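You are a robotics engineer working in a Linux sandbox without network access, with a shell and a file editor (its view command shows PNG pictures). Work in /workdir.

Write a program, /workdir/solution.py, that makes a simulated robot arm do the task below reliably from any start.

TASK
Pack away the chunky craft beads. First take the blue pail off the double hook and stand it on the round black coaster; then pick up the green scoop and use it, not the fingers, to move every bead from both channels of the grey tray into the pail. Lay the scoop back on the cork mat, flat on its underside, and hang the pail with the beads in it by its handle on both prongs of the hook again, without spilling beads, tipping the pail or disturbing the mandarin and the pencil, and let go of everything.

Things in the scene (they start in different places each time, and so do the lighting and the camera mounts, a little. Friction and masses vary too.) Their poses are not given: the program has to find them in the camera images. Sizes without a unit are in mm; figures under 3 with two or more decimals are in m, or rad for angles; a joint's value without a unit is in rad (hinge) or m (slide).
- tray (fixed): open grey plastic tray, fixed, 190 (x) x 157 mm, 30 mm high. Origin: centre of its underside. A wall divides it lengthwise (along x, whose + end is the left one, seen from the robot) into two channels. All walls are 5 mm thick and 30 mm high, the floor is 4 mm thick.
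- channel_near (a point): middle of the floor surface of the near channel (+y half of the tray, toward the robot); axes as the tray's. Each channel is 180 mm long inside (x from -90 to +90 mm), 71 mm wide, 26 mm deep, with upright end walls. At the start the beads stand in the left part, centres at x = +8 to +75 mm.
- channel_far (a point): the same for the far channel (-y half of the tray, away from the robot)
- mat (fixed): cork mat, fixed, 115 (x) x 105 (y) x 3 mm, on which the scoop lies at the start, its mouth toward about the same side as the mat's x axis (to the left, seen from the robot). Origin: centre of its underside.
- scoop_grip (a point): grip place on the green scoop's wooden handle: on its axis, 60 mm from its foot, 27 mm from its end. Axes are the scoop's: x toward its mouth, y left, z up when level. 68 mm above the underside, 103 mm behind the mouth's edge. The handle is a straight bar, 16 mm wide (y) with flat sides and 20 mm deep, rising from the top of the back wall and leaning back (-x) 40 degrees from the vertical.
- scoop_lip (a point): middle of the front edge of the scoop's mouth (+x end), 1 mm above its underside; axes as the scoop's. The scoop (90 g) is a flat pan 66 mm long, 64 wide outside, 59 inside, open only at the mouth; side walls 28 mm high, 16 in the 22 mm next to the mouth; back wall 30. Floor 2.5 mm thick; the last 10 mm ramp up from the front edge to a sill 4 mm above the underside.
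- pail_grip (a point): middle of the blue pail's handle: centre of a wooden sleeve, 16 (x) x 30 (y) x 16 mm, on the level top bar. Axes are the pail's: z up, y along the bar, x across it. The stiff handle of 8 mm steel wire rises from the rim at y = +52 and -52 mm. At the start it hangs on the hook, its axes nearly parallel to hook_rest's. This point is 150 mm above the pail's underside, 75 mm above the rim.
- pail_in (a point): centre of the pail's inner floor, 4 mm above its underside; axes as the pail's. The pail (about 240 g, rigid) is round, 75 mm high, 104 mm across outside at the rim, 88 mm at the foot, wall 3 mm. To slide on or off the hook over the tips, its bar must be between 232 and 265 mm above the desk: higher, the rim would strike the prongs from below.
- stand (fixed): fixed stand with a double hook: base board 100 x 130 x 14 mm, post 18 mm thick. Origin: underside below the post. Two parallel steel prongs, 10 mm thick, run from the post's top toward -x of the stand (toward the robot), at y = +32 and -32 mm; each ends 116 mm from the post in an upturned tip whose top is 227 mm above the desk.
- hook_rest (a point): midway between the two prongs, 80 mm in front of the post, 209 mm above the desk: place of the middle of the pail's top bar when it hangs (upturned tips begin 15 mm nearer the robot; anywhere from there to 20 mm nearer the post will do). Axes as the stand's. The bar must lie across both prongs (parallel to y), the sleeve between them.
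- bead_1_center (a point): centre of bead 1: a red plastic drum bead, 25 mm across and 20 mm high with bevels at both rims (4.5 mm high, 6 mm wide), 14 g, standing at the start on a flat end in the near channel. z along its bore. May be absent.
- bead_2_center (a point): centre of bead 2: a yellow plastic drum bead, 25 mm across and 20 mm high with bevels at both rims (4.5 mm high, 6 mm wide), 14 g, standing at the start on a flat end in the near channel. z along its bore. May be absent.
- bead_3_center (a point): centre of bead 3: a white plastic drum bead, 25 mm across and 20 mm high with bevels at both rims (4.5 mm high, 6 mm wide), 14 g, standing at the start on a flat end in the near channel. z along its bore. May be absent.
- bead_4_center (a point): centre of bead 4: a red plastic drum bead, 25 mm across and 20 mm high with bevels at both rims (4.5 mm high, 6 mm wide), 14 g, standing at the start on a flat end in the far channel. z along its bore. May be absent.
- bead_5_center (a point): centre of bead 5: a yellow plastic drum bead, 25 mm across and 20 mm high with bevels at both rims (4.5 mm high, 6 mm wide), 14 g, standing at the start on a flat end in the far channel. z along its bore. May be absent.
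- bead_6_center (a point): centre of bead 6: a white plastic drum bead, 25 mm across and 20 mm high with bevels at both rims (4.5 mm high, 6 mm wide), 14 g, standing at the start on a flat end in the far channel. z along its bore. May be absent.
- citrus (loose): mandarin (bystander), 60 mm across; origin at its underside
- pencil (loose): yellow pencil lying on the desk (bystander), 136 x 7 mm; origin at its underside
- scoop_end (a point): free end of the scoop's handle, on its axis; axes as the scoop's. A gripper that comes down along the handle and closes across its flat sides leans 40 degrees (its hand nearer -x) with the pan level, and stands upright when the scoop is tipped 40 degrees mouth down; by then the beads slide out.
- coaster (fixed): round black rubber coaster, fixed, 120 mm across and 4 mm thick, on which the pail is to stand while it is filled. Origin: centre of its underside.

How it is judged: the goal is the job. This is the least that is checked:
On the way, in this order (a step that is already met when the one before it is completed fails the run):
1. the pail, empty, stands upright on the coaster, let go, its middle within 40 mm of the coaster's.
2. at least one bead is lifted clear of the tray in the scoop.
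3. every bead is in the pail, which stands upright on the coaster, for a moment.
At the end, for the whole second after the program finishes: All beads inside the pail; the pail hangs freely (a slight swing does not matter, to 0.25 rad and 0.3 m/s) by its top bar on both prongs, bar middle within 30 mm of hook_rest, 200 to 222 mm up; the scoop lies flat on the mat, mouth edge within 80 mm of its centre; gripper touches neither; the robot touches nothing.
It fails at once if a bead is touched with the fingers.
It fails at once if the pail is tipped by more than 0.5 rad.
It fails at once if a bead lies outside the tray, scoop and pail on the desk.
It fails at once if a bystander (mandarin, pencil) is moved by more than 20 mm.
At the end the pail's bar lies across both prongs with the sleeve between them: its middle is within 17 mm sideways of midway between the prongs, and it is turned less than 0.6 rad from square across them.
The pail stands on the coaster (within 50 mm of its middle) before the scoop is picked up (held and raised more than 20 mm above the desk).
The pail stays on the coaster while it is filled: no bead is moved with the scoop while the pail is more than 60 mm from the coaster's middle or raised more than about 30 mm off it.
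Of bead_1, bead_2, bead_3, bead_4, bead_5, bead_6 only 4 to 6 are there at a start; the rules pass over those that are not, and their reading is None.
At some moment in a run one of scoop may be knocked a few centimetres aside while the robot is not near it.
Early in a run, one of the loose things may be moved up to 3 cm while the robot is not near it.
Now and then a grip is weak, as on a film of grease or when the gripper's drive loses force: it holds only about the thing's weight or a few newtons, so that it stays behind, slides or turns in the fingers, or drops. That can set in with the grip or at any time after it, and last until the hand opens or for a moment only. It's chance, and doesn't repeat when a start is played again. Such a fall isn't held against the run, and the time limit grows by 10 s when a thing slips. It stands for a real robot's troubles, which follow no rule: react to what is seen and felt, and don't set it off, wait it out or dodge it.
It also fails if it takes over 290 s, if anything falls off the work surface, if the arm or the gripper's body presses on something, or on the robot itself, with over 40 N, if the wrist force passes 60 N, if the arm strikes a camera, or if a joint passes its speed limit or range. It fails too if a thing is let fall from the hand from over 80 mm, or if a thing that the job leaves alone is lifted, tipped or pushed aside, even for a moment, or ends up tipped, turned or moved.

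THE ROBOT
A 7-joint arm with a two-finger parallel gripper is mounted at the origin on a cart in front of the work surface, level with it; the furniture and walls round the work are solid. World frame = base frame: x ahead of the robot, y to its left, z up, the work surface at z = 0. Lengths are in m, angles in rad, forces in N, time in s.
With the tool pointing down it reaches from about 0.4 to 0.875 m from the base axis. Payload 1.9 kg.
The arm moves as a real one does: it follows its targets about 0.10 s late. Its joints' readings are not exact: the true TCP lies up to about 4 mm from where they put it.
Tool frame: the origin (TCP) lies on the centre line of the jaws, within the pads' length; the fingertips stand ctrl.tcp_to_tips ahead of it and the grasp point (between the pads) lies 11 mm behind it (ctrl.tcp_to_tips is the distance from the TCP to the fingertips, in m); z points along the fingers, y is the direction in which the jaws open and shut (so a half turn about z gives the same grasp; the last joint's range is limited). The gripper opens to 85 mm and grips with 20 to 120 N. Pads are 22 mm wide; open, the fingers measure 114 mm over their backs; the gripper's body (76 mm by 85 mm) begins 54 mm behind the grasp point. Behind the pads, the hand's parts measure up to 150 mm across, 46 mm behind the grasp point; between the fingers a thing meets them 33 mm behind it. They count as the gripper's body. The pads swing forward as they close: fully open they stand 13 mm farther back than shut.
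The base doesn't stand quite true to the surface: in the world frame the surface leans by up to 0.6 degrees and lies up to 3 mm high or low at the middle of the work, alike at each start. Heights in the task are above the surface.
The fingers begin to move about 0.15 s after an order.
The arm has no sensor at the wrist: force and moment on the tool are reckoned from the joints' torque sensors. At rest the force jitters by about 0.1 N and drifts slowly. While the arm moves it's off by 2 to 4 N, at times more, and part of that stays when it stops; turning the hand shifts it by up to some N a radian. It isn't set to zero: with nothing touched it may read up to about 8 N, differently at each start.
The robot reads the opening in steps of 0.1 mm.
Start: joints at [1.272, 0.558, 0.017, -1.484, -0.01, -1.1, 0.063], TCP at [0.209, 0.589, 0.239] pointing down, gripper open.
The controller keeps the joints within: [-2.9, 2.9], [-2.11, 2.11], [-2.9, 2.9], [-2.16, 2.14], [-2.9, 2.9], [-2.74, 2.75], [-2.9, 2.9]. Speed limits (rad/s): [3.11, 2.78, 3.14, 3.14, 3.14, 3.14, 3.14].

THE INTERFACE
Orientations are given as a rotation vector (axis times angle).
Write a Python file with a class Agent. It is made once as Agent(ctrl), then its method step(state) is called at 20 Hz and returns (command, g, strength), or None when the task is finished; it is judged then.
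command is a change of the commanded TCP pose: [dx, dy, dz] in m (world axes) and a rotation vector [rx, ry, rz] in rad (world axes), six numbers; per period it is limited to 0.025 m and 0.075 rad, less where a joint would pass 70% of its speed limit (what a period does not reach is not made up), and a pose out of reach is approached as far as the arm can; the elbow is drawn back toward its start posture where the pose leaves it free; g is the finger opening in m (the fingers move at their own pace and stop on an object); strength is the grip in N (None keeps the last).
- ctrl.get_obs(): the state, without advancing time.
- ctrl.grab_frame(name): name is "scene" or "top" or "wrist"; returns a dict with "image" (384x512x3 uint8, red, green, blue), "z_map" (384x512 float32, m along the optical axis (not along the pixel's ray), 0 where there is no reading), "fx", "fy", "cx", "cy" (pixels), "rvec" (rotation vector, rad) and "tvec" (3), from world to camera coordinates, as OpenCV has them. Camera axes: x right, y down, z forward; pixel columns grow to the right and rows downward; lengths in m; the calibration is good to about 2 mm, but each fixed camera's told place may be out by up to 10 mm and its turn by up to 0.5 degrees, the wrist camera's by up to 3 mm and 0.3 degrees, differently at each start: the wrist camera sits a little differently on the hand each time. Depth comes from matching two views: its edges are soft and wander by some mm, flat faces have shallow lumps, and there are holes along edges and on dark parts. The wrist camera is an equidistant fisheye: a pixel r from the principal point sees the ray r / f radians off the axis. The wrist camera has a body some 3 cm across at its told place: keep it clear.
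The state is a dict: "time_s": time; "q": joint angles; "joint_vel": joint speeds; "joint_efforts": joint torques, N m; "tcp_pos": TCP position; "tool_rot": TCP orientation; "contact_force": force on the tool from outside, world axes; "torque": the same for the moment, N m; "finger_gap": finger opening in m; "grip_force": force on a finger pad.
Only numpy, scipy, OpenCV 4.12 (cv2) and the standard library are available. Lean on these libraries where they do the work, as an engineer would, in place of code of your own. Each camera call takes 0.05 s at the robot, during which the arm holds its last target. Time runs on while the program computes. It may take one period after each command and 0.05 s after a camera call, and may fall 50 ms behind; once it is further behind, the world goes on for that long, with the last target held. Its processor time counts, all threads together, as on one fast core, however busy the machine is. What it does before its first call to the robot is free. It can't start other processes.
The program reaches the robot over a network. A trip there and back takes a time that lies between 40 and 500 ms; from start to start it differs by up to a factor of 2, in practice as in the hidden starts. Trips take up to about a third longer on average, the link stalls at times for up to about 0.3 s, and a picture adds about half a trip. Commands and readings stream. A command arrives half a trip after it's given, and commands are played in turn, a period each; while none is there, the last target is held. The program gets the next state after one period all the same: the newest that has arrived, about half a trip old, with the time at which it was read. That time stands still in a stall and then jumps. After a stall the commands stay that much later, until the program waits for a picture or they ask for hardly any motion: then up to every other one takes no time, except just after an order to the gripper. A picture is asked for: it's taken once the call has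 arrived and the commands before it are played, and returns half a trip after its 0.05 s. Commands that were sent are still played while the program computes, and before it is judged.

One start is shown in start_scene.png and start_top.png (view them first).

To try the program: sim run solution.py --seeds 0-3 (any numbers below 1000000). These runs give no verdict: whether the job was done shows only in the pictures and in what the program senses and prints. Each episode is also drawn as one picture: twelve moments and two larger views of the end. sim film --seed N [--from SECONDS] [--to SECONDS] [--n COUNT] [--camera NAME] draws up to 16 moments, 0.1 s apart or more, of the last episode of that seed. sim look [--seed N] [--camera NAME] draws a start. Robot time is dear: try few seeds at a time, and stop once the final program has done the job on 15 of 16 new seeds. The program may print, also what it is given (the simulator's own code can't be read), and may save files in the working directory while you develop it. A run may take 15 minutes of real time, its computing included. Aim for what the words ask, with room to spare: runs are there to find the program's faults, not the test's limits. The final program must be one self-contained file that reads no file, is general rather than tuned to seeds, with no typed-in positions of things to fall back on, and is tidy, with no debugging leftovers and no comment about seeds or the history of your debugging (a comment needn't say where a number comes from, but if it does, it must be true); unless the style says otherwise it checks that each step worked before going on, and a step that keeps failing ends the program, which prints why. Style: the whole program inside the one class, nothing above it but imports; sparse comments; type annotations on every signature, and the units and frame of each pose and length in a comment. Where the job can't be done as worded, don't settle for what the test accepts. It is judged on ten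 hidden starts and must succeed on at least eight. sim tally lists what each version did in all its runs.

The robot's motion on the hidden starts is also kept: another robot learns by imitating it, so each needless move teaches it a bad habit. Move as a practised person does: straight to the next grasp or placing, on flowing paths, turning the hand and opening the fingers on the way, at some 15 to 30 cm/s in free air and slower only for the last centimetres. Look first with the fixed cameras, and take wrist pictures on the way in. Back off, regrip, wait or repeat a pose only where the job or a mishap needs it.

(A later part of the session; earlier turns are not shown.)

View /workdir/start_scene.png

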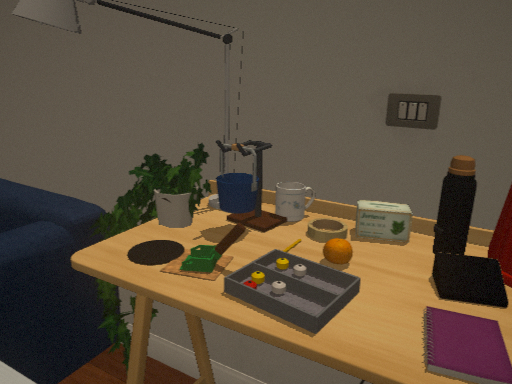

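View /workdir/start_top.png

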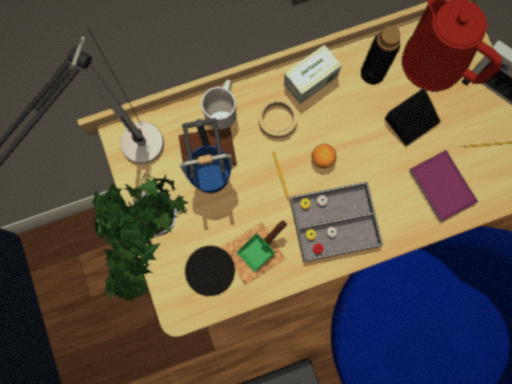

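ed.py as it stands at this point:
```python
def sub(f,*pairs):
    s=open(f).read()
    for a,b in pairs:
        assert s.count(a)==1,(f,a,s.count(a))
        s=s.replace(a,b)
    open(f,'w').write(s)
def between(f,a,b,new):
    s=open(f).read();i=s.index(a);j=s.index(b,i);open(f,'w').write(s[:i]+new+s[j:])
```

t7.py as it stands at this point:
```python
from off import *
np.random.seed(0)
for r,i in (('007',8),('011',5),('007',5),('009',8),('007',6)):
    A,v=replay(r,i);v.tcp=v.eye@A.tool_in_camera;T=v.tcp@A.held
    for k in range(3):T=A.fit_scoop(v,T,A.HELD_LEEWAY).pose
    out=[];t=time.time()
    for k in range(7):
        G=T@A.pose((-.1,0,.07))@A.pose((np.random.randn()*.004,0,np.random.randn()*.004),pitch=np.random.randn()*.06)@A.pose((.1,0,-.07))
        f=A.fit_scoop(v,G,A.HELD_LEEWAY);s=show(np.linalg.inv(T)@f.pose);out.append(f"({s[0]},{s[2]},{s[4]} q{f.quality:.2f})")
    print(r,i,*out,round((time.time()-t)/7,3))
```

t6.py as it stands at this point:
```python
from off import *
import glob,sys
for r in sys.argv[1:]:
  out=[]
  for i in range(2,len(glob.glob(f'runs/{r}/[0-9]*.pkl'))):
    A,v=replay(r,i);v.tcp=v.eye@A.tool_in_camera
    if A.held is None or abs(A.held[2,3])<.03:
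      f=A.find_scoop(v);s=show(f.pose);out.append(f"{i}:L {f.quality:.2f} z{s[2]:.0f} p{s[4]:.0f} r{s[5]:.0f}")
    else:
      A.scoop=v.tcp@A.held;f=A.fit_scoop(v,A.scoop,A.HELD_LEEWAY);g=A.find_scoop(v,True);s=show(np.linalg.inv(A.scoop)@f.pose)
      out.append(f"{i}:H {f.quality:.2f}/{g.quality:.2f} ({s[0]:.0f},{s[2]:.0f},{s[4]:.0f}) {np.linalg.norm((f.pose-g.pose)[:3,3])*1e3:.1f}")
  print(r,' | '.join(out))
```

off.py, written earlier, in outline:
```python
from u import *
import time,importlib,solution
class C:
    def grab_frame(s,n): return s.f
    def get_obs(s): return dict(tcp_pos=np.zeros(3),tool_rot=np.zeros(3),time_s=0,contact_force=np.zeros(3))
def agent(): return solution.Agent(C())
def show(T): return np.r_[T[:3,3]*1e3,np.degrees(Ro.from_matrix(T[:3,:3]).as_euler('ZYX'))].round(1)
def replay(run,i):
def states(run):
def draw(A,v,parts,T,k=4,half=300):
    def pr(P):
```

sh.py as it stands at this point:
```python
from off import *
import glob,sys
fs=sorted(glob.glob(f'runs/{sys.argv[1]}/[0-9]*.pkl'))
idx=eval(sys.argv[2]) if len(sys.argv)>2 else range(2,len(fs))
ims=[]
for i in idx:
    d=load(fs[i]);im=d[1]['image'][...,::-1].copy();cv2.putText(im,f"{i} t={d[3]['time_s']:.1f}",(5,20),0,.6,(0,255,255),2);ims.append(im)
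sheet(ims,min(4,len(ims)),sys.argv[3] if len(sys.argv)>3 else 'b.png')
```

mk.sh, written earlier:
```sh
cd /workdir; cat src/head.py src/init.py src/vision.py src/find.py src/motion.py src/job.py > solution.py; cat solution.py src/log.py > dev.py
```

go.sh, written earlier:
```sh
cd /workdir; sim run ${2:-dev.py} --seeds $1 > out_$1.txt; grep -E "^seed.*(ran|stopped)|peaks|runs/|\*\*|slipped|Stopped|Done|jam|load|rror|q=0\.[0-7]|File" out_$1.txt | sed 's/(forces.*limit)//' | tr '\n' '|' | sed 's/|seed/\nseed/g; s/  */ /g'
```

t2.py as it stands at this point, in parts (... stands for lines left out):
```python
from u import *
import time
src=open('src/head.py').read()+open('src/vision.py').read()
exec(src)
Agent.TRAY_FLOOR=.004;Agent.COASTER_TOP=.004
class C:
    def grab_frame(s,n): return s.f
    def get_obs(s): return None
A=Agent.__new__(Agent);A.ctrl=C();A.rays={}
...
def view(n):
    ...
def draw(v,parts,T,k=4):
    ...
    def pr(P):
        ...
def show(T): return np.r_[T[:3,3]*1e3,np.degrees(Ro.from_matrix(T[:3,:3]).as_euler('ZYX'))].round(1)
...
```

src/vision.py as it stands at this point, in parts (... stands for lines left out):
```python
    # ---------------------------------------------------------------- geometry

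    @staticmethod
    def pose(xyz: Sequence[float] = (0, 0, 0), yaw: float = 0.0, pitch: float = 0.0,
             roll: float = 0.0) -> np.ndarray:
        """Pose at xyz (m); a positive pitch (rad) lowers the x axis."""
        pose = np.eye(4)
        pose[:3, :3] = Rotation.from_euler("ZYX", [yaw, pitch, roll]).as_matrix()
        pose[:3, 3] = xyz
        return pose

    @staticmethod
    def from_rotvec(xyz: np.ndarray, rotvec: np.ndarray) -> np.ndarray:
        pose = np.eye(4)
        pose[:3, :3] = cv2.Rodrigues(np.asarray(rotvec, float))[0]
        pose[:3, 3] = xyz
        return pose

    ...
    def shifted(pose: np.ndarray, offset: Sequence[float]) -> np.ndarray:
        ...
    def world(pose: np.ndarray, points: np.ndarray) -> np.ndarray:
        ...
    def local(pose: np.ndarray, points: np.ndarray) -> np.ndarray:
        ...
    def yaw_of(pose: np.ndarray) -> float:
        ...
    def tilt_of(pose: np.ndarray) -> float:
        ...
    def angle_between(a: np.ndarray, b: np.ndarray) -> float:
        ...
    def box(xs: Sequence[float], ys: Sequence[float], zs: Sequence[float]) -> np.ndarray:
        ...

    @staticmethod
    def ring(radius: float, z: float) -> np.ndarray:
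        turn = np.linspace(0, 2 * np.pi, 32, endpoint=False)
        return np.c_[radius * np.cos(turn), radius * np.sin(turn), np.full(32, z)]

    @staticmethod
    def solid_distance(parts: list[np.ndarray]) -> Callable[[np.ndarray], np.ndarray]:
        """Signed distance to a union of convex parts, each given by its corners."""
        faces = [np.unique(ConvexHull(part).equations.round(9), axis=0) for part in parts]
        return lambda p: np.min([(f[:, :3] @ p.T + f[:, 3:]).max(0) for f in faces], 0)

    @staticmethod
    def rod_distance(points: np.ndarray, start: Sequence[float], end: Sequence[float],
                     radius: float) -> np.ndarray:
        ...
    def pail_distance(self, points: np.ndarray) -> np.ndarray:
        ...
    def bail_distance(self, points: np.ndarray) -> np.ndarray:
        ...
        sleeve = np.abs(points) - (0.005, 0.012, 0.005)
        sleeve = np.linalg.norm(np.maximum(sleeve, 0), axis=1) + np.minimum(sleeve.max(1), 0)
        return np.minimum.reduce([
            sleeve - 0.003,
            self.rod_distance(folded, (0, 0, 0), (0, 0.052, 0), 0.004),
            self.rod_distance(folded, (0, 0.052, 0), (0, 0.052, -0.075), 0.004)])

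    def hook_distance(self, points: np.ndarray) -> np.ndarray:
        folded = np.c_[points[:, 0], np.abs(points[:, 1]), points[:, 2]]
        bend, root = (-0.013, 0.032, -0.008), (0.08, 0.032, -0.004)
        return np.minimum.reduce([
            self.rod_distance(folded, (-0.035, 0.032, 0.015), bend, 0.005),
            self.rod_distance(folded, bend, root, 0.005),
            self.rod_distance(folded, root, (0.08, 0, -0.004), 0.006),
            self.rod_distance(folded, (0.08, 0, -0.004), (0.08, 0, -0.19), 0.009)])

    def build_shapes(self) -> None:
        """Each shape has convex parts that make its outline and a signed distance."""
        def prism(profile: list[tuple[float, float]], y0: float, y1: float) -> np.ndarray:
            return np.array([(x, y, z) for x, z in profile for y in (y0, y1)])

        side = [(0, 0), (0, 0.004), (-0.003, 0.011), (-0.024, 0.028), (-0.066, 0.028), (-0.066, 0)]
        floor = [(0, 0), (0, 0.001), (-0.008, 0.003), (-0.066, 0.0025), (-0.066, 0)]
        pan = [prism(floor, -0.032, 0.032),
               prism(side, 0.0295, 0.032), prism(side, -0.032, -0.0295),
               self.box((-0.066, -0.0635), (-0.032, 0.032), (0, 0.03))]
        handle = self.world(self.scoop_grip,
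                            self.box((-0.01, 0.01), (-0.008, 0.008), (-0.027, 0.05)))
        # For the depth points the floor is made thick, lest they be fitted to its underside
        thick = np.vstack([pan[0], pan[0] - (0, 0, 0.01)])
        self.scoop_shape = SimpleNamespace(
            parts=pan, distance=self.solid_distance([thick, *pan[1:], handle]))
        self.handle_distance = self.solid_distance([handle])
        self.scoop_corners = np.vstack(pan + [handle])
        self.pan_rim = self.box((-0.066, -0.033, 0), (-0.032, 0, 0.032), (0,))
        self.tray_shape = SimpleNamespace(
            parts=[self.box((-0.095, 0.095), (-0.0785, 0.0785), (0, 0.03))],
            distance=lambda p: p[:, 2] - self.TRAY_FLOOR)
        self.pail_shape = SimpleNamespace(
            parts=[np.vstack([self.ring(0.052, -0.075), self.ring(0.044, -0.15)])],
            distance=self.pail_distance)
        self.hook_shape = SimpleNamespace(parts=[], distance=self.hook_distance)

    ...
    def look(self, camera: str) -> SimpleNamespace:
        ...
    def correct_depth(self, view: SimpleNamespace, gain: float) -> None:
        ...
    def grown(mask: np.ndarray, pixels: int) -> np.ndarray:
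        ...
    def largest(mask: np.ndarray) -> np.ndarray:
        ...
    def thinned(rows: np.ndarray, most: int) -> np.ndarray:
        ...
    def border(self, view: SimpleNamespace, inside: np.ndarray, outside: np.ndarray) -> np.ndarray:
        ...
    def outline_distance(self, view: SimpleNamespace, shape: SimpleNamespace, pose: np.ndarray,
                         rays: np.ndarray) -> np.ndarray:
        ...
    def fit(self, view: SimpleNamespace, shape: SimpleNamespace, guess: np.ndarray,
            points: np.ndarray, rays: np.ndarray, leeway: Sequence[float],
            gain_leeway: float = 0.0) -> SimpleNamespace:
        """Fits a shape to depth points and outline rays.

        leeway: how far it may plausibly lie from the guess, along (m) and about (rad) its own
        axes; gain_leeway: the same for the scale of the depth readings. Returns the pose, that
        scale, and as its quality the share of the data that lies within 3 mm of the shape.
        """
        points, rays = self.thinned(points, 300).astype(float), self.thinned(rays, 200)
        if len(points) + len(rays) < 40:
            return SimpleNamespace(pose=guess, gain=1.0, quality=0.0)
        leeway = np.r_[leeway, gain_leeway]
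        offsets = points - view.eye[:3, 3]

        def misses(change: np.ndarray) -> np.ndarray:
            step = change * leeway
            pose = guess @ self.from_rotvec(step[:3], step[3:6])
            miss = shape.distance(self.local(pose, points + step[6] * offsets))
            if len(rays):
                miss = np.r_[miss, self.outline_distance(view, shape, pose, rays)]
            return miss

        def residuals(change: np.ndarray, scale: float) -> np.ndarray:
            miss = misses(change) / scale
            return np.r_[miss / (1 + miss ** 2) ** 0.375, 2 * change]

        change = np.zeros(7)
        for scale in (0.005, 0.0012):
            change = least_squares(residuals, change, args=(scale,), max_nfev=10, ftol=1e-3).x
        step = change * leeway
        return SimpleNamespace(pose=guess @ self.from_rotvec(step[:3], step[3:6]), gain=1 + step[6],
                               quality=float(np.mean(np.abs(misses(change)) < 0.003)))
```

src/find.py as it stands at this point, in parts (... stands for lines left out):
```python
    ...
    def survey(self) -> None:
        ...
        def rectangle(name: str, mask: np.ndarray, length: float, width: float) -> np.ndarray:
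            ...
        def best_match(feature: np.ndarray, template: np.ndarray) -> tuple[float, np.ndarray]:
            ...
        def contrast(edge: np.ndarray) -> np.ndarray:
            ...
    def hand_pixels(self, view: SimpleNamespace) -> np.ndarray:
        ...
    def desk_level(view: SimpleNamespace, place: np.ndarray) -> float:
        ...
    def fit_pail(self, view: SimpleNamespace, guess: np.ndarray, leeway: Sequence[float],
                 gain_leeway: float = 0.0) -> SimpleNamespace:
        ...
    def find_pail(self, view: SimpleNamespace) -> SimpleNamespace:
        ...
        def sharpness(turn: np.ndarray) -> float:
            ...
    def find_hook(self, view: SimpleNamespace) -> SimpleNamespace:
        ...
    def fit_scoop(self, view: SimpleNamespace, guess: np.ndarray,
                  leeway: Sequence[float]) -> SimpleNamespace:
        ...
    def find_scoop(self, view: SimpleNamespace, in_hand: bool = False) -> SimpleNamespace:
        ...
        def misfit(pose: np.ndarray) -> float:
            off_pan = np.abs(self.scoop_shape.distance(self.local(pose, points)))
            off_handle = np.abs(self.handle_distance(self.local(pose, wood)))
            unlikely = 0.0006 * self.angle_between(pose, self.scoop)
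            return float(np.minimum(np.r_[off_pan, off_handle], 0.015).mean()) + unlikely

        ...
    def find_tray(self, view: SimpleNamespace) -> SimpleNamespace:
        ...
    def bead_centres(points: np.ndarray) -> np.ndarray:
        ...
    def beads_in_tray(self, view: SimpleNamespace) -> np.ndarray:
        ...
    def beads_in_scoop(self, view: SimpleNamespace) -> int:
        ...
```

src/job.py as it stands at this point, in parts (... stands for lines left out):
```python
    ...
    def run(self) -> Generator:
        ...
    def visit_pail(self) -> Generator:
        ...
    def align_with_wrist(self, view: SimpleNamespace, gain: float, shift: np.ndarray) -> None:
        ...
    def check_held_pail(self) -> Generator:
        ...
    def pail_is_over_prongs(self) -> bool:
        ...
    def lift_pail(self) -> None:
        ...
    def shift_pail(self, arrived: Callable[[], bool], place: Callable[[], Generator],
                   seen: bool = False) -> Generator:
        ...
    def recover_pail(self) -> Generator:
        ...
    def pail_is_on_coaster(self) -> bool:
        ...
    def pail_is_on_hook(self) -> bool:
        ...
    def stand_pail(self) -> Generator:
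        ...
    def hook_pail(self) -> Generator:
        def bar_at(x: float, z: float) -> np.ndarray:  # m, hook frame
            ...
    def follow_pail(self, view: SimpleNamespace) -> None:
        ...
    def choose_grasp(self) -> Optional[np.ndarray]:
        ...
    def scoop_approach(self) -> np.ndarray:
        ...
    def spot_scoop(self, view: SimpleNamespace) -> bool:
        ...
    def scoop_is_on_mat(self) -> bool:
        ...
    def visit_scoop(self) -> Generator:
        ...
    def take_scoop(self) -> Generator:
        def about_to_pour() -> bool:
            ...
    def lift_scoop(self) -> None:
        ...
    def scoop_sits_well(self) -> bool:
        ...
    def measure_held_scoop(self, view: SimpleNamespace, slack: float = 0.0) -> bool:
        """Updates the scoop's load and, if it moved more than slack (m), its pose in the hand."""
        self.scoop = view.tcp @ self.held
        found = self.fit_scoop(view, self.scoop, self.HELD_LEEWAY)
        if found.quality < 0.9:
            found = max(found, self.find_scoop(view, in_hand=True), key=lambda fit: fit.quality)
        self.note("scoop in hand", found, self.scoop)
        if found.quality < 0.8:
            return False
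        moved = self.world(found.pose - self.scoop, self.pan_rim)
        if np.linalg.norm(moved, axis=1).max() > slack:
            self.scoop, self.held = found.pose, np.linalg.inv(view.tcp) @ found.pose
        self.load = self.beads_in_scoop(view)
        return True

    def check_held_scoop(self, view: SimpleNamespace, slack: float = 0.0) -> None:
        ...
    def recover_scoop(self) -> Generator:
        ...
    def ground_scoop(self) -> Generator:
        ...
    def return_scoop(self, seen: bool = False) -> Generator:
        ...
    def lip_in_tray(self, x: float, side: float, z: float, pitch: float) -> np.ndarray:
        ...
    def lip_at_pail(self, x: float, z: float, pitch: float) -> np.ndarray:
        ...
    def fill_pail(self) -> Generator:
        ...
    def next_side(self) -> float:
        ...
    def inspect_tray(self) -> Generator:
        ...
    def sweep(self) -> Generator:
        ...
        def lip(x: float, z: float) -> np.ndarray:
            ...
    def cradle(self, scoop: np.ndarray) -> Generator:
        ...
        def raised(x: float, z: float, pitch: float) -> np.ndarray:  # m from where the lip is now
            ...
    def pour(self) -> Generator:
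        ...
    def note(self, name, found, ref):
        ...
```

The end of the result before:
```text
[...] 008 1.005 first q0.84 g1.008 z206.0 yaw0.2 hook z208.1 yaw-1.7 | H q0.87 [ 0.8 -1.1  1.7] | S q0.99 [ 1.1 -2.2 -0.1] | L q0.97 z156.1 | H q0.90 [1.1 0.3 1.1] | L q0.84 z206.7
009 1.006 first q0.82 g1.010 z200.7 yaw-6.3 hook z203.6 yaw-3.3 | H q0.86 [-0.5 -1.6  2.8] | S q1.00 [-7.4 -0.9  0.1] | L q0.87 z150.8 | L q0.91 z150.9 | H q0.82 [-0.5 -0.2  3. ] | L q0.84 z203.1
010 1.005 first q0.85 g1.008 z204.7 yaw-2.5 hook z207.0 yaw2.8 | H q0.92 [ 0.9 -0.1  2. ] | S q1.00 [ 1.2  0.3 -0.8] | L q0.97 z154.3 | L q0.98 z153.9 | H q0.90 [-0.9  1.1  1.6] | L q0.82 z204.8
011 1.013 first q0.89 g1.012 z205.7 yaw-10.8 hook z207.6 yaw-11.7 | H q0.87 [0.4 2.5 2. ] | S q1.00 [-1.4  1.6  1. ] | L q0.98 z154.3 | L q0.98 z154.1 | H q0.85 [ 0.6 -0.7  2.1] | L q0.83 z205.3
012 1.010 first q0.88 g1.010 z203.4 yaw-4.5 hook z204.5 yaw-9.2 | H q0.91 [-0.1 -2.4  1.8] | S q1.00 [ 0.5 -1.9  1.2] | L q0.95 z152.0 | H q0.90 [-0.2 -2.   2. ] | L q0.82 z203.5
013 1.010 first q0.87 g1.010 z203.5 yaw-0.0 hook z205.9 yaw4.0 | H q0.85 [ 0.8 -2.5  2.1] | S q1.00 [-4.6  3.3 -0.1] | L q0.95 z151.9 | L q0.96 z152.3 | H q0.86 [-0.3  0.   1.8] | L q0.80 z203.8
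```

```bash
cd /workdir; python3 - <<'E'
from ed import *
between('src/vision.py',"    def solid_distance","    @staticmethod\n    def rod",'''    def solid_distance(parts: list[np.ndarray]) -> Callable[[np.ndarray, np.ndarray], np.ndarray]:
        """Signed distance to those faces of convex parts (given by corners) that an eye can see."""
        hulls = [np.unique(ConvexHull(part).equations.round(9), axis=0) for part in parts]

        def distance(points: np.ndarray, eye: np.ndarray) -> np.ndarray:
            each = []
            for faces in hulls:
                beyond = faces[:, :3] @ points.T + faces[:, 3:]
                seen = faces[:, :3] @ eye + faces[:, 3] > 0
                front = beyond[seen].max(0, initial=-1)
                each.append(front + np.copysign(beyond[~seen].max(0, initial=0), front))
            return np.choose(np.abs(each).argmin(0), each)

        return distance

''')
between('src/vision.py',"        # For the depth points the floor","        self.scoop_corners",'''        self.scoop_shape = SimpleNamespace(parts=pan, distance=self.solid_distance(pan + [handle]))
''')
sub('src/vision.py',("distance=lambda p: p[:, 2] - self.TRAY_FLOOR","distance=lambda points, eye: points[:, 2] - self.TRAY_FLOOR"),
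("distance=self.pail_distance","distance=lambda points, eye: self.pail_distance(points)"),
("parts=[], distance=self.hook_distance","\n            parts=[], distance=lambda points, eye: self.hook_distance(points)"),
("shape.distance(self.local(pose, points + step[6] * offsets))","shape.distance(self.local(pose, points + step[6] * offsets), self.local(pose, eye))"),
("        offsets = points - view.eye[:3, 3]\n","        eye = view.eye[:3, 3]\n        offsets = points - eye\n"),
("    def hook_distance(","""    def handle_distance(self, points: np.ndarray) -> np.ndarray:
        \"\"\"Signed distance to the scoop's handle.\"\"\"
        inner = self.local(self.scoop_grip, points) - (0, 0, 0.0115)
        return (np.abs(inner) - (0.01, 0.008, 0.0385)).max(1)

    def hook_distance("""))
sub('src/find.py',("            off_pan = np.abs(self.scoop_shape.distance(self.local(pose, points)))\n","            eye = self.local(pose, view.eye[:3, 3])\n            off_pan = np.abs(self.scoop_shape.distance(self.local(pose, points), eye))\n"))
E
sh mk.sh; export OMP_NUM_THREADS=1; python3 t7.py; python3 t6.py 002 003 004 & python3 t6.py 005 006 007 & python3 t6.py 008 009 010 & python3 t6.py 011 012 013; wait; python3 -c "
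from off import *
for r in '002 003 005 006 007 008 009 010 011 012 013'.split():
  A,v=replay(r,4);P0=A.pail;P1=A.fit_pail(v, A.pail, (0.02, 0.02, 0.005, 0.03, 0.03, 0)).pose
  for i in range(5,15):
    A,v=replay(r,i)
    if A.held is not None and A.tilt_of(A.here())>.8:
      f=A.fit_pail(v,P0,(0.02, 0.02, 0.005, 0.03, 0.03, 0));print(r,f.quality,A.local(P0,f.pose[:3,3])*1e3,A.local(P1,f.pose[:3,3])*1e3);break
"
```

```text
007 8 (0.0,-0.0,0.0 q1.00) (0.0,0.0,-0.0 q1.00) (0.0,-0.0,-0.0 q1.00) (-0.0,-0.0,0.0 q1.00) (0.0,-0.0,0.0 q1.00) (-0.0,0.0,-0.0 q1.00) (0.0,0.0,-0.0 q1.00) 0.115
011 5 (0.0,0.0,-0.0 q1.00) (0.0,-0.0,0.0 q1.00) (-0.0,-0.0,0.0 q1.00) (0.0,0.0,0.0 q1.00) (-0.0,0.0,-0.0 q1.00) (0.0,-0.0,0.0 q1.00) (0.0,0.0,-0.0 q1.00) 0.078
007 5 (-0.0,0.0,-0.0 q1.00) (-0.0,-0.0,0.0 q1.00) (-0.0,0.0,-0.0 q1.00) (0.0,0.0,-0.0 q1.00) (-0.0,0.0,-0.0 q1.00) (0.0,-0.0,-0.0 q1.00) (0.0,0.0,-0.0 q1.00) 0.083
009 8 (-0.0,0.0,-0.0 q1.00) (-0.0,0.0,-0.0 q1.00) (-0.0,0.0,-0.0 q1.00) (0.0,-0.0,0.0 q1.00) (0.0,0.0,-0.0 q1.00) (0.0,0.0,-0.0 q1.00) (0.0,0.0,-0.1 q1.00) 0.068
007 6 (-0.0,-0.0,0.0 q0.93) (-0.1,-0.1,0.1 q0.93) (-0.0,-0.0,0.0 q0.93) (-0.0,-0.0,0.0 q0.93) (-0.0,0.0,-0.0 q0.93) (0.1,0.1,-0.1 q0.93) (0.0,0.1,-0.1 q0.93) 0.067
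008 2:L 0.95 z6 p-0 r-1 | 3:L 0.95 z3 p0 r0 | 4:L 1.00 z3 p-0 r0 | 5:H 1.00/1.00 (0,-2,0) 0.0 | 6:H 0.93/0.93 (-0,-0,0) 0.0 | 7:H 0.99/0.96 (1,0,-1) 0.0 | 8:H 1.00/1.00 (0,-1,0) 0.0 | 9:H 0.94/0.94 (-1,-1,1) 0.0 | 10:H 1.00/0.88 (1,0,-1) 0.4 | 11:L 0.99 z4 p-0 r0 | 12:L 0.96 z4 p-0 r-1 | 13:L 0.93 z4 p-1 r-1
009 2:L 0.95 z1 p-0 r-0 | 3:L 0.96 z-1 p0 r-0 | 4:L 1.00 z1 p-0 r1 | 5:H 1.00/1.00 (0,0,-0) 0.0 | 6:H 0.93/0.93 (-1,-0,0) 0.4 | 7:H 0.91/0.90 (1,-1,1) 0.1 | 8:H 1.00/1.00 (1,0,-2) 0.0 | 9:H 0.95/0.95 (-1,-1,1) 0.2 | 10:H 0.90/0.89 (1,-0,-0) 0.0 | 11:L 0.97 z-1 p-2 r3 | 12:L 1.00 z1 p-2 r4 | 13:H 1.00/1.00 (-1,-0,0) 0.0 | 14:H 1.00/1.00 (1,1,-0) 0.0 | 15:L 0.96 z0 p-0 r-0 | 16:L 0.94 z-1 p-0 r-0 | 17:L 0.94 z-1 p-0 r-0
010 2:L 0.95 z4 p-0 r-0 | 3:L 0.94 z3 p0 r0 | 4:L 1.00 z2 p-0 r0 | 5:H 1.00/1.00 (-2,-1,0) 0.0 | 6:H 0.98/0.98 (-1,-1,1) 0.1 | 7:H 0.92/0.88 (1,0,-0) 0.0 | 8:H 1.00/1.00 (0,-0,-0) 0.0 | 9:H 0.92/0.92 (-1,-1,1) 0.1 | 10:H 0.94/0.88 (1,0,-1) 0.0 | 11:L 0.98 z3 p-0 r0 | 12:L 1.00 z2 p-0 r0 | 13:L 0.95 z3 p0 r1 | 14:L 0.96 z2 p-1 r-1 | 15:L 0.94 z1 p-0 r-1
002 2:L 0.94 z7 p-0 r-1 | 3:L 0.98 z2 p-0 r0 | 4:L 1.00 z1 p-0 r1 | 5:H 1.00/1.00 (-0,1,-0) 0.0 | 6:H 0.92/0.92 (-1,-1,1) 0.2 | 7:H 0.96/0.91 (1,0,-1) 0.1 | 8:H 1.00/1.00 (-0,0,-0) 0.0 | 9:H 1.00/1.00 (-0,-0,-0) 0.0 | 10:H 0.94/0.94 (-1,-1,1) 0.1 | 11:H 1.00/1.00 (1,1,-1) 0.0 | 12:L 0.93 z4 p-2 r-4 | 13:L 0.93 z4 p-2 r-4 | 14:L 0.91 z4 p-2 r-5 | 15:L 1.00 z4 p-2 r-3 | 16:L 1.00 z3 p-0 r0
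003 2:L 0.96 z3 p-0 r-0 | 3:L 0.98 z2 p0 r0 | 4:L 1.00 z-0 p-0 r-0 | 5:L 1.00 z0 p-1 r-0 | 6:L 1.00 z-0 p-0 r-0 | 7:H 1.00/1.00 (-0,-0,-0) 0.0 | 8:H 1.00/1.00 (-0,-0,0) 0.0 | 9:H 1.00/0.90 (0,0,-0) 0.1 | 10:H 1.00/1.00 (-0,-0,0) 0.0 | 11:H 0.96/0.96 (-1,-0,0) 0.1 | 12:H 1.00/0.94 (1,0,-0) 0.0 | 13:H 1.00/1.00 (-0,0,-0) 0.0 | 14:H 0.92/0.92 (-1,-1,1) 0.1 | 15:H 1.00/1.00 (1,1,-1) 0.0 | 16:L 0.95 z0 p0 r1 | 17:L 0.90 z-13 p6 r87 | 18:L 0.96 z-1 p-1 r0 | 19:L 1.00 z-1 p-1 r0 | 20:L 1.00 z-0 p-0 r0
004 2:L 0.94 z6 p-0 r0 | 3:L 0.94 z-1 p-1 r1 | 4:L 1.00 z-2 p-0 r0 | 5:L 1.00 z-2 p-1 r0 | 6:L 1.00 z-3 p-1 r1 | 7:L 1.00 z-4 p-0 r-0
005 2:L 0.94 z11 p-1 r-1 | 3:L 0.98 z3 p-1 r-0 | 4:L 1.00 z1 p-1 r0 | 5:H 1.00/1.00 (-1,0,0) 0.0 | 6:H 0.93/0.93 (-18,-24,10) 0.9 | 7:H 0.91/0.91 (-1,-3,4) 0.1 | 8:L 0.93 z1 p0 r1 | 9:H 0.96/0.96 (1,0,0) 0.0 | 10:H 1.00/0.98 (0,0,-0) 0.0 | 11:H 1.00/1.00 (1,-0,-0) 0.0 | 12:H 0.96/0.96 (-1,-1,1) 0.1 | 13:H 1.00/0.92 (1,0,-0) 0.1 | 14:L 0.95 z7 p-8 r1 | 15:L 0.72 z-3 p-1 r24 | 16:L 0.97 z8 p-8 r0 | 17:L 0.99 z6 p-8 r0 | 18:L 1.00 z2 p-0 r-0
006 2:L 0.96 z3 p-0 r-1 | 3:L 0.97 z4 p-0 r0 | 4:L 0.96 z3 p-1 r-0 | 5:L 1.00 z3 p-0 r0 | 6:H 1.00/1.00 (-1,0,-0) 0.0 | 7:H 0.97/0.97 (-1,-1,1) 0.2 | 8:H 0.91/0.88 (1,-0,-0) 0.1 | 9:H 1.00/1.00 (0,-0,-0) 0.0 | 10:H 0.91/0.91 (-1,-1,0) 0.2 | 11:H 0.97/0.88 (1,-0,-0) 0.0 | 12:L 0.97 z2 p-0 r0 | 13:L 0.96 z1 p-0 r0 | 14:L 0.92 z1 p-0 r-1
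007 2:L 0.90 z4 p-0 r-1 | 3:L 0.97 z0 p-1 r-0 | 4:L 1.00 z0 p-0 r0 | 5:H 1.00/1.00 (-2,0,-0) 0.0 | 6:H 0.93/0.93 (-1,-1,1) 0.1 | 7:H 0.93/0.87 (1,0,-1) 0.1 | 8:H 1.00/1.00 (-7,-15,6) 0.0 | 9:H 1.00/1.00 (2,-2,0) 0.0 | 10:H 1.00/0.87 (1,-2,0) 0.2 | 11:L 0.97 z-0 p-0 r0 | 12:L 0.95 z-1 p-0 r0 | 13:L 0.93 z-1 p-1 r-1
011 2:L 0.94 z6 p-0 r-1 | 3:L 0.93 z3 p0 r0 | 4:L 1.00 z3 p-0 r1 | 5:H 1.00/1.00 (-11,-2,3) 0.0 | 6:H 0.99/0.99 (-4,1,3) 0.0 | 7:H 1.00/1.00 (1,0,-1) 0.0 | 8:H 1.00/1.00 (0,-1,0) 0.0 | 9:H 0.94/0.94 (-0,-1,0) 0.0 | 10:H 1.00/0.94 (0,-0,-0) 0.0 | 11:H 1.00/1.00 (1,-0,-0) 0.0 | 12:H 1.00/1.00 (-1,-1,1) 0.0 | 13:H 1.00/1.00 (1,0,-1) 0.0 | 14:L 0.93 z11 p-10 r0 | 15:L 1.00 z11 p-10 r0 | 16:H 0.99/0.99 (-2,9,-13) 0.0 | 17:L 0.94 z2 p-0 r1 | 18:L 0.92 z2 p-1 r-1 | 19:L 0.95 z1 p-0 r-1
012 2:L 0.91 z4 p-0 r-1 | 3:L 0.95 z1 p0 r0 | 4:L 1.00 z0 p-0 r0 | 5:H 1.00/1.00 (-0,0,-0) 0.0 | 6:H 0.97/0.97 (-1,-1,1) 0.1 | 7:H 0.92/0.88 (1,-0,-0) 0.2 | 8:H 1.00/1.00 (0,-0,-0) 0.0 | 9:H 0.97/0.97 (-1,-1,1) 0.2 | 10:H 0.91/0.88 (1,0,-1) 0.0 | 11:L 0.98 z0 p-0 r-0 | 12:L 0.95 z2 p-1 r-2 | 13:L 0.94 z2 p-2 r0 | 14:L 1.00 z2 p-2 r-0 | 15:L 1.00 z1 p-2 r-0 | 16:L 1.00 z0 p-0 r0
013 2:L 0.96 z3 p-0 r-0 | 3:L 0.98 z2 p-0 r0 | 4:L 1.00 z-1 p-1 r-1 | 5:H 1.00/1.00 (-2,0,0) 0.0 | 6:H 0.98/0.98 (-1,-0,0) 0.1 | 7:H 0.92/0.88 (1,-0,-0) 0.1 | 8:H 1.00/1.00 (0,0,-1) 0.0 | 9:H 0.98/0.98 (-1,-1,1) 0.1 | 10:H 0.99/0.88 (1,0,-1) 0.0 | 11:L 0.97 z1 p-0 r0 | 12:L 1.00 z-0 p-1 r-0 | 13:L 0.97 z1 p-0 r1 | 14:L 0.98 z-1 p-0 r-1 | 15:L 0.94 z-1 p-0 r0
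002 1.0 [1.9278 1.2257 1.6727] [ 4.4242 -0.66    1.1832]
003 0.9876923076923076 [-2.922   3.7118  0.1031] [-1.5651 -0.7229 -0.3907]
005 0.9470588235294117 [2.3311 1.9141 0.1059] [ 3.8897  2.3427 -1.233 ]
006 0.9814241486068112 [ 2.5238 -1.3006 -0.366 ] [ 2.8635  0.713  -0.7522]
007 0.9967948717948718 [1.6659 0.0434 0.8182] [ 5.202  -1.7761  2.1727]
008 0.9757575757575757 [1.5915 4.3029 1.435 ] [0.4883 6.4952 1.4225]
009 0.985239852398524 [-5.7222 -0.4446  2.3308] [1.6671 0.4759 2.2343]
010 1.0 [ 2.8272 -0.3631  1.2097] [ 1.5683 -0.661   2.0469]
011 0.9900990099009901 [-1.1927 -3.0992  0.597 ] [ 0.1682 -4.6526 -0.5027]
012 0.9631901840490797 [-2.4052  1.9832  0.9401] [-2.9186  3.8967 -0.2811]
013 0.9786585365853658 [0.8852 2.7436 1.1827] [ 5.4819 -0.5223  1.2674]
```

```bash
cd /workdir; sed -i 's/if found.quality < 0.9:/if found.quality < 0.88:/' src/job.py; sh mk.sh; cat > inj.py <<'E'
import sys
C={'A':"sc and s.beads is None and lx<0.10",
'B':"pl and s.beads is None and s.carried()>0.13",
'C':"sc and s.load==0 and s.beads is not None and s.tilt_of(s.here())>0.85",
'D':"sc and s.beads is None and lx<-0.01",
'E':"pl and s.beads is not None and s.carried()>0.05",
'F':"sc and s.load==0 and s.beads is not None and len(s.beads)==0 and s.here()[2,3]<0.05",
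'G':"sc and s.beads is None and lx<0.17"}
for k,c in C.items():
    open(f'inj{k}.py','w').write(open('dev.py').read()+f'''
B2=Agent
class Agent(B2):
    k=None
    def step(s,st):
        r=super().step(st)
        if r is None or s.held is None and s.k is None: return r
        if s.k is None:
            pl=abs(s.held[2,3])<.03;sc=not pl;lx=s.local(s.tray,s.here()[:3,3])[0]
            if {c}: s.k=4;print('** INJECT',st['time_s'])
        if s.k: s.k-=1;return r[0],0.026,r[2]
        return r
''')
E
python3 inj.py; for p in A:12 B:13 C:14 D:15 E:16; do sh go.sh ${p#*:} inj${p%:*}.py; echo; done
```

```text
seed 12: ran (62.35 s, 1.38 s of it while the program computed)| peaks : {'wrist_N': 12.9, 'joint_speed': 0.49}| /workdir/runs/014| ** INJECT 16.975| The scoop slipped or met something.| ** 17.37 weak: gap 0.0198 force 0, 1.52 s after grip| The scoop slipped or met something.| load 2| load 0| load 2| load 0| Done.|
seed 13: ran (60.94 s, 1.61 s of it while the program computed)| peaks : {'wrist_N': 28.8, 'joint_speed': 0.63}| /workdir/runs/015| ** 7.80 weak: gap 0.0156 force 27, 1.64 s after grip| ** INJECT 7.8| ** 8.24 weak: gap 0.0172 force 0, 2.08 s after grip| The pail slipped or met something.| load 3| load 0| load 3| load 0| Done.|
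seed 14: ran (31.08 s, 1.15 s of it while the program computed)| peaks : {'wrist_N': 15.07, 'joint_speed': 0.54}| /workdir/runs/016| load 2| load 0| ** INJECT 23.8083| The scoop slipped or met something.| ** 24.35 weak: gap 0.0186 force 0, 9.67 s after grip| 26.9 scoop [525.0 43.3 40.0 91.1 22.7 5.6] d=[45.6 4.1 37.0 5.2 22.7 5.6] q=0.43| 27.8 scoop [580.4 204.3 58.1 68.0 -69.4 -38.0] d=[210.1 -39.8 55.1 -17.9 -69.4 -38.0] q=0.57| 28.7 scoop [677.2 21.2 149.2 -59.4 -27.3 29.4] d=[34.3 -149.3 146.2 -145.3 -27.3 29.4] q=0.22| 29.6 scoop [680.1 80.5 146.8 -2.3 -31.7 1.5] d=[93.6 -148.0 143.8 -88.2 -31.7 1.5] q=0.18| Stopped: the scoop is not to be seen.|
seed 15: ran (25.25 s, 0.98 s of it while the program computed)| peaks : {'wrist_N': 13.56, 'joint_speed': 0.59}| /workdir/runs/017| ** INJECT 17.3083| The scoop slipped or met something.| ** 17.51 weak: gap 0.0151 force 78, 1.82 s after grip| 20.0 scoop [449.4 -351.2 65.9 152.3 -46.9 21.3] d=[-14.7 11.7 62.9 59.8 -46.9 21.3] q=0.47| 21.1 scoop [447.7 -369.5 78.6 155.3 -52.1 31.3] d=[-32.9 14.2 75.6 62.8 -52.1 31.3] q=0.40| Stopped: the scoop lies so that its handle cannot be gripped.|
seed 16: ran (55.52 s, 1.29 s of it while the program computed)| peaks : {'wrist_N': 17.92, 'joint_speed': 0.57}| /workdir/runs/018| load 2| load 0| load 3| load 0| ** INJECT 43.0917| ** 43.49 weak: gap 0.0174 force 0, 1.20 s after grip| The pail slipped or met something.| Done.|
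```

```bash
cd /workdir; python3 sh.py 016 "range(7,11)" a.png; python3 sh.py 017 "[5,6,7,7]" b.png; python3 sh.py 014 "range(5,9)" c.png;python3 sh.py 015 "range(3,7)" d.png; python3 -c "
import cv2,numpy as np;cv2.imwrite('a.png',np.vstack([cv2.imread(c+'.png') for c in 'abcd']))"; sim film --seed 14 --from 23.6 --to 27 --n 12;  sim film --seed 15 --from 17.2 --to 20 --n 12; sed -n 4,22p out_12.txt; sed -n 4,16p out_13.txt; tail -12 out_16.txt
```

View /workdir/a.png

```text
picture: /workdir/pics/part_2_14.png
picture: /workdir/pics/part_3_15.png
    /workdir/runs/014
    4.6 pail [718.2 -100.6 206.9 -7.5 0.6 0.5] d=[-2.4 -5.4 -2.1 -7.5 0.6 0.5] q=0.86
    4.6 hook [716.0 -98.1 208.5 -5.5 0.0 0.0] d=[-2.5 2.2 1.6 2.0 -0.6 -0.6] q=0.97
    9.5 pail in hand [542.9 9.4 199.4 -93.2 -0.7 0.6] d=[-1.1 -1.6 2.0 0.7 -0.5 0.5] q=0.83
    9.5 scoop [499.8 -53.5 5.2 110.3 -1.2 0.0] d=[13.5 -10.0 2.2 9.0 -1.2 0.0] q=0.97
    14.2 scoop [499.8 -50.9 5.6 110.0 -1.7 -0.1] d=[2.4 -0.9 0.3 -0.3 -0.5 -0.1] q=1.00
    14.2 pail standing [539.6 11.9 156.0 -95.0 -0.1 0.3] d=[-1.1 -2.2 1.0 -0.0 -0.1 0.3] q=1.00
    ** INJECT 16.975
    The scoop slipped or met something.
    ** 17.37 weak: gap 0.0198 force 0, 1.52 s after grip
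    19.4 scoop [529.2 -341.1 39.0 22.7 -26.4 -11.2] d=[-29.7 -56.2 36.0 -67.4 -26.4 -11.2] q=0.91
    21.6 scoop [529.7 -338.4 39.5 22.6 -26.5 -10.7] d=[1.5 2.4 0.2 -0.1 -0.1 0.5] q=1.00
    The scoop slipped or met something.
    23.6 scoop in hand [529.4 -339.0 40.2 22.4 -26.3 -10.6] d=[-1.0 0.3 1.0 0.0 0.3 0.0] q=0.98
    27.8 scoop [490.4 -77.4 4.4 100.4 -0.6 -0.0] d=[-4.3 0.7 1.4 0.3 -0.6 -0.0] q=1.00
    31.4 tray [513.4 -318.8 -1.3 88.1 -0.3 0.5] d=[2.1 -0.8 -1.3 0.7 -0.3 0.5] q=1.00
    31.4 scoop in hand [473.1 -334.6 50.2 87.1 12.8 -0.0] d=[-0.4 0.4 -0.8 -0.0 0.2 0.1] q=1.00
    [[0.016, -0.054], [0.012, 0.017], [0.071, 0.058], [0.072, -0.022]]
    35.6 scoop in hand [478.2 -231.3 53.0 88.2 -12.2 0.2] d=[-1.0 -0.1 -0.3 0.0 0.4 0.0] q=0.97
    /workdir/runs/015
    4.5 pail [716.4 -94.4 204.3 -7.0 1.0 0.2] d=[-10.7 -4.1 -4.7 -7.0 1.0 0.2] q=0.90
    4.5 hook [713.1 -97.3 207.2 -7.6 0.0 0.0] d=[-3.0 -3.4 2.9 -0.5 -1.0 -0.2] q=1.00
    ** 7.80 weak: gap 0.0156 force 27, 1.64 s after grip
    ** INJECT 7.8
    ** 8.24 weak: gap 0.0172 force 0, 2.08 s after grip
    The pail slipped or met something.
    10.6 pail [592.1 -33.5 156.8 -31.0 -1.6 -5.0] d=[8.4 33.9 -58.2 29.7 -1.3 -5.0] q=0.87
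    11.9 pail [599.3 -31.6 156.1 -38.4 -2.7 -7.8] d=[5.1 5.4 -0.4 -7.5 -0.5 -3.0] q=0.96
    15.6 pail in hand [511.2 8.5 198.1 -89.4 0.7 -4.9] d=[3.0 5.8 -0.0 -0.2 1.1 -5.1] q=0.98
    15.6 scoop [547.5 -78.0 2.5 77.5 -0.1 -0.1] d=[-7.4 -1.5 -0.5 3.4 -0.1 -0.1] q=0.97
    19.7 scoop [549.5 -72.6 2.2 77.0 -0.5 0.2] d=[5.8 -0.8 -0.3 -0.5 -0.5 0.4] q=1.00
    19.7 pail standing [505.9 16.6 153.5 -89.8 1.0 -1.4] d=[-0.6 4.6 -0.3 -0.0 1.0 -1.4] q=1.00
    40.5 scoop [487.8 -61.6 3.4 79.7 -0.2 0.4] d=[-0.8 2.0 -0.8 -0.0 -0.2 0.4] q=0.97
    ** INJECT 43.0917
    ** 43.49 weak: gap 0.0174 force 0, 1.20 s after grip
    The pail slipped or met something.
    45.9 pail [564.8 -70.4 152.0 -59.3 2.2 -0.6] d=[-1.6 -4.5 -67.1 -4.3 1.9 -0.6] q=0.96
    47.0 pail [564.1 -68.9 153.2 -60.0 1.6 -1.0] d=[-1.7 0.2 1.2 -0.7 -0.6 -0.4] q=0.99
    50.9 pail in hand [642.9 -108.2 250.8 2.3 0.8 -0.0] d=[1.8 1.4 0.0 -1.0 1.1 -0.5] q=0.94
    54.0 pail [707.0 -111.5 205.1 8.8 1.8 0.5] d=[-0.9 -3.7 -2.3 4.9 1.8 0.5] q=0.81
    54.0 scoop [473.2 -66.5 2.2 90.8 -0.6 -0.9] d=[-7.4 13.5 -1.3 11.1 -0.4 -1.3] q=0.93
    Done.
seed 16 drawn, picture: /workdir/pics/film_28_16.png
1 run
```

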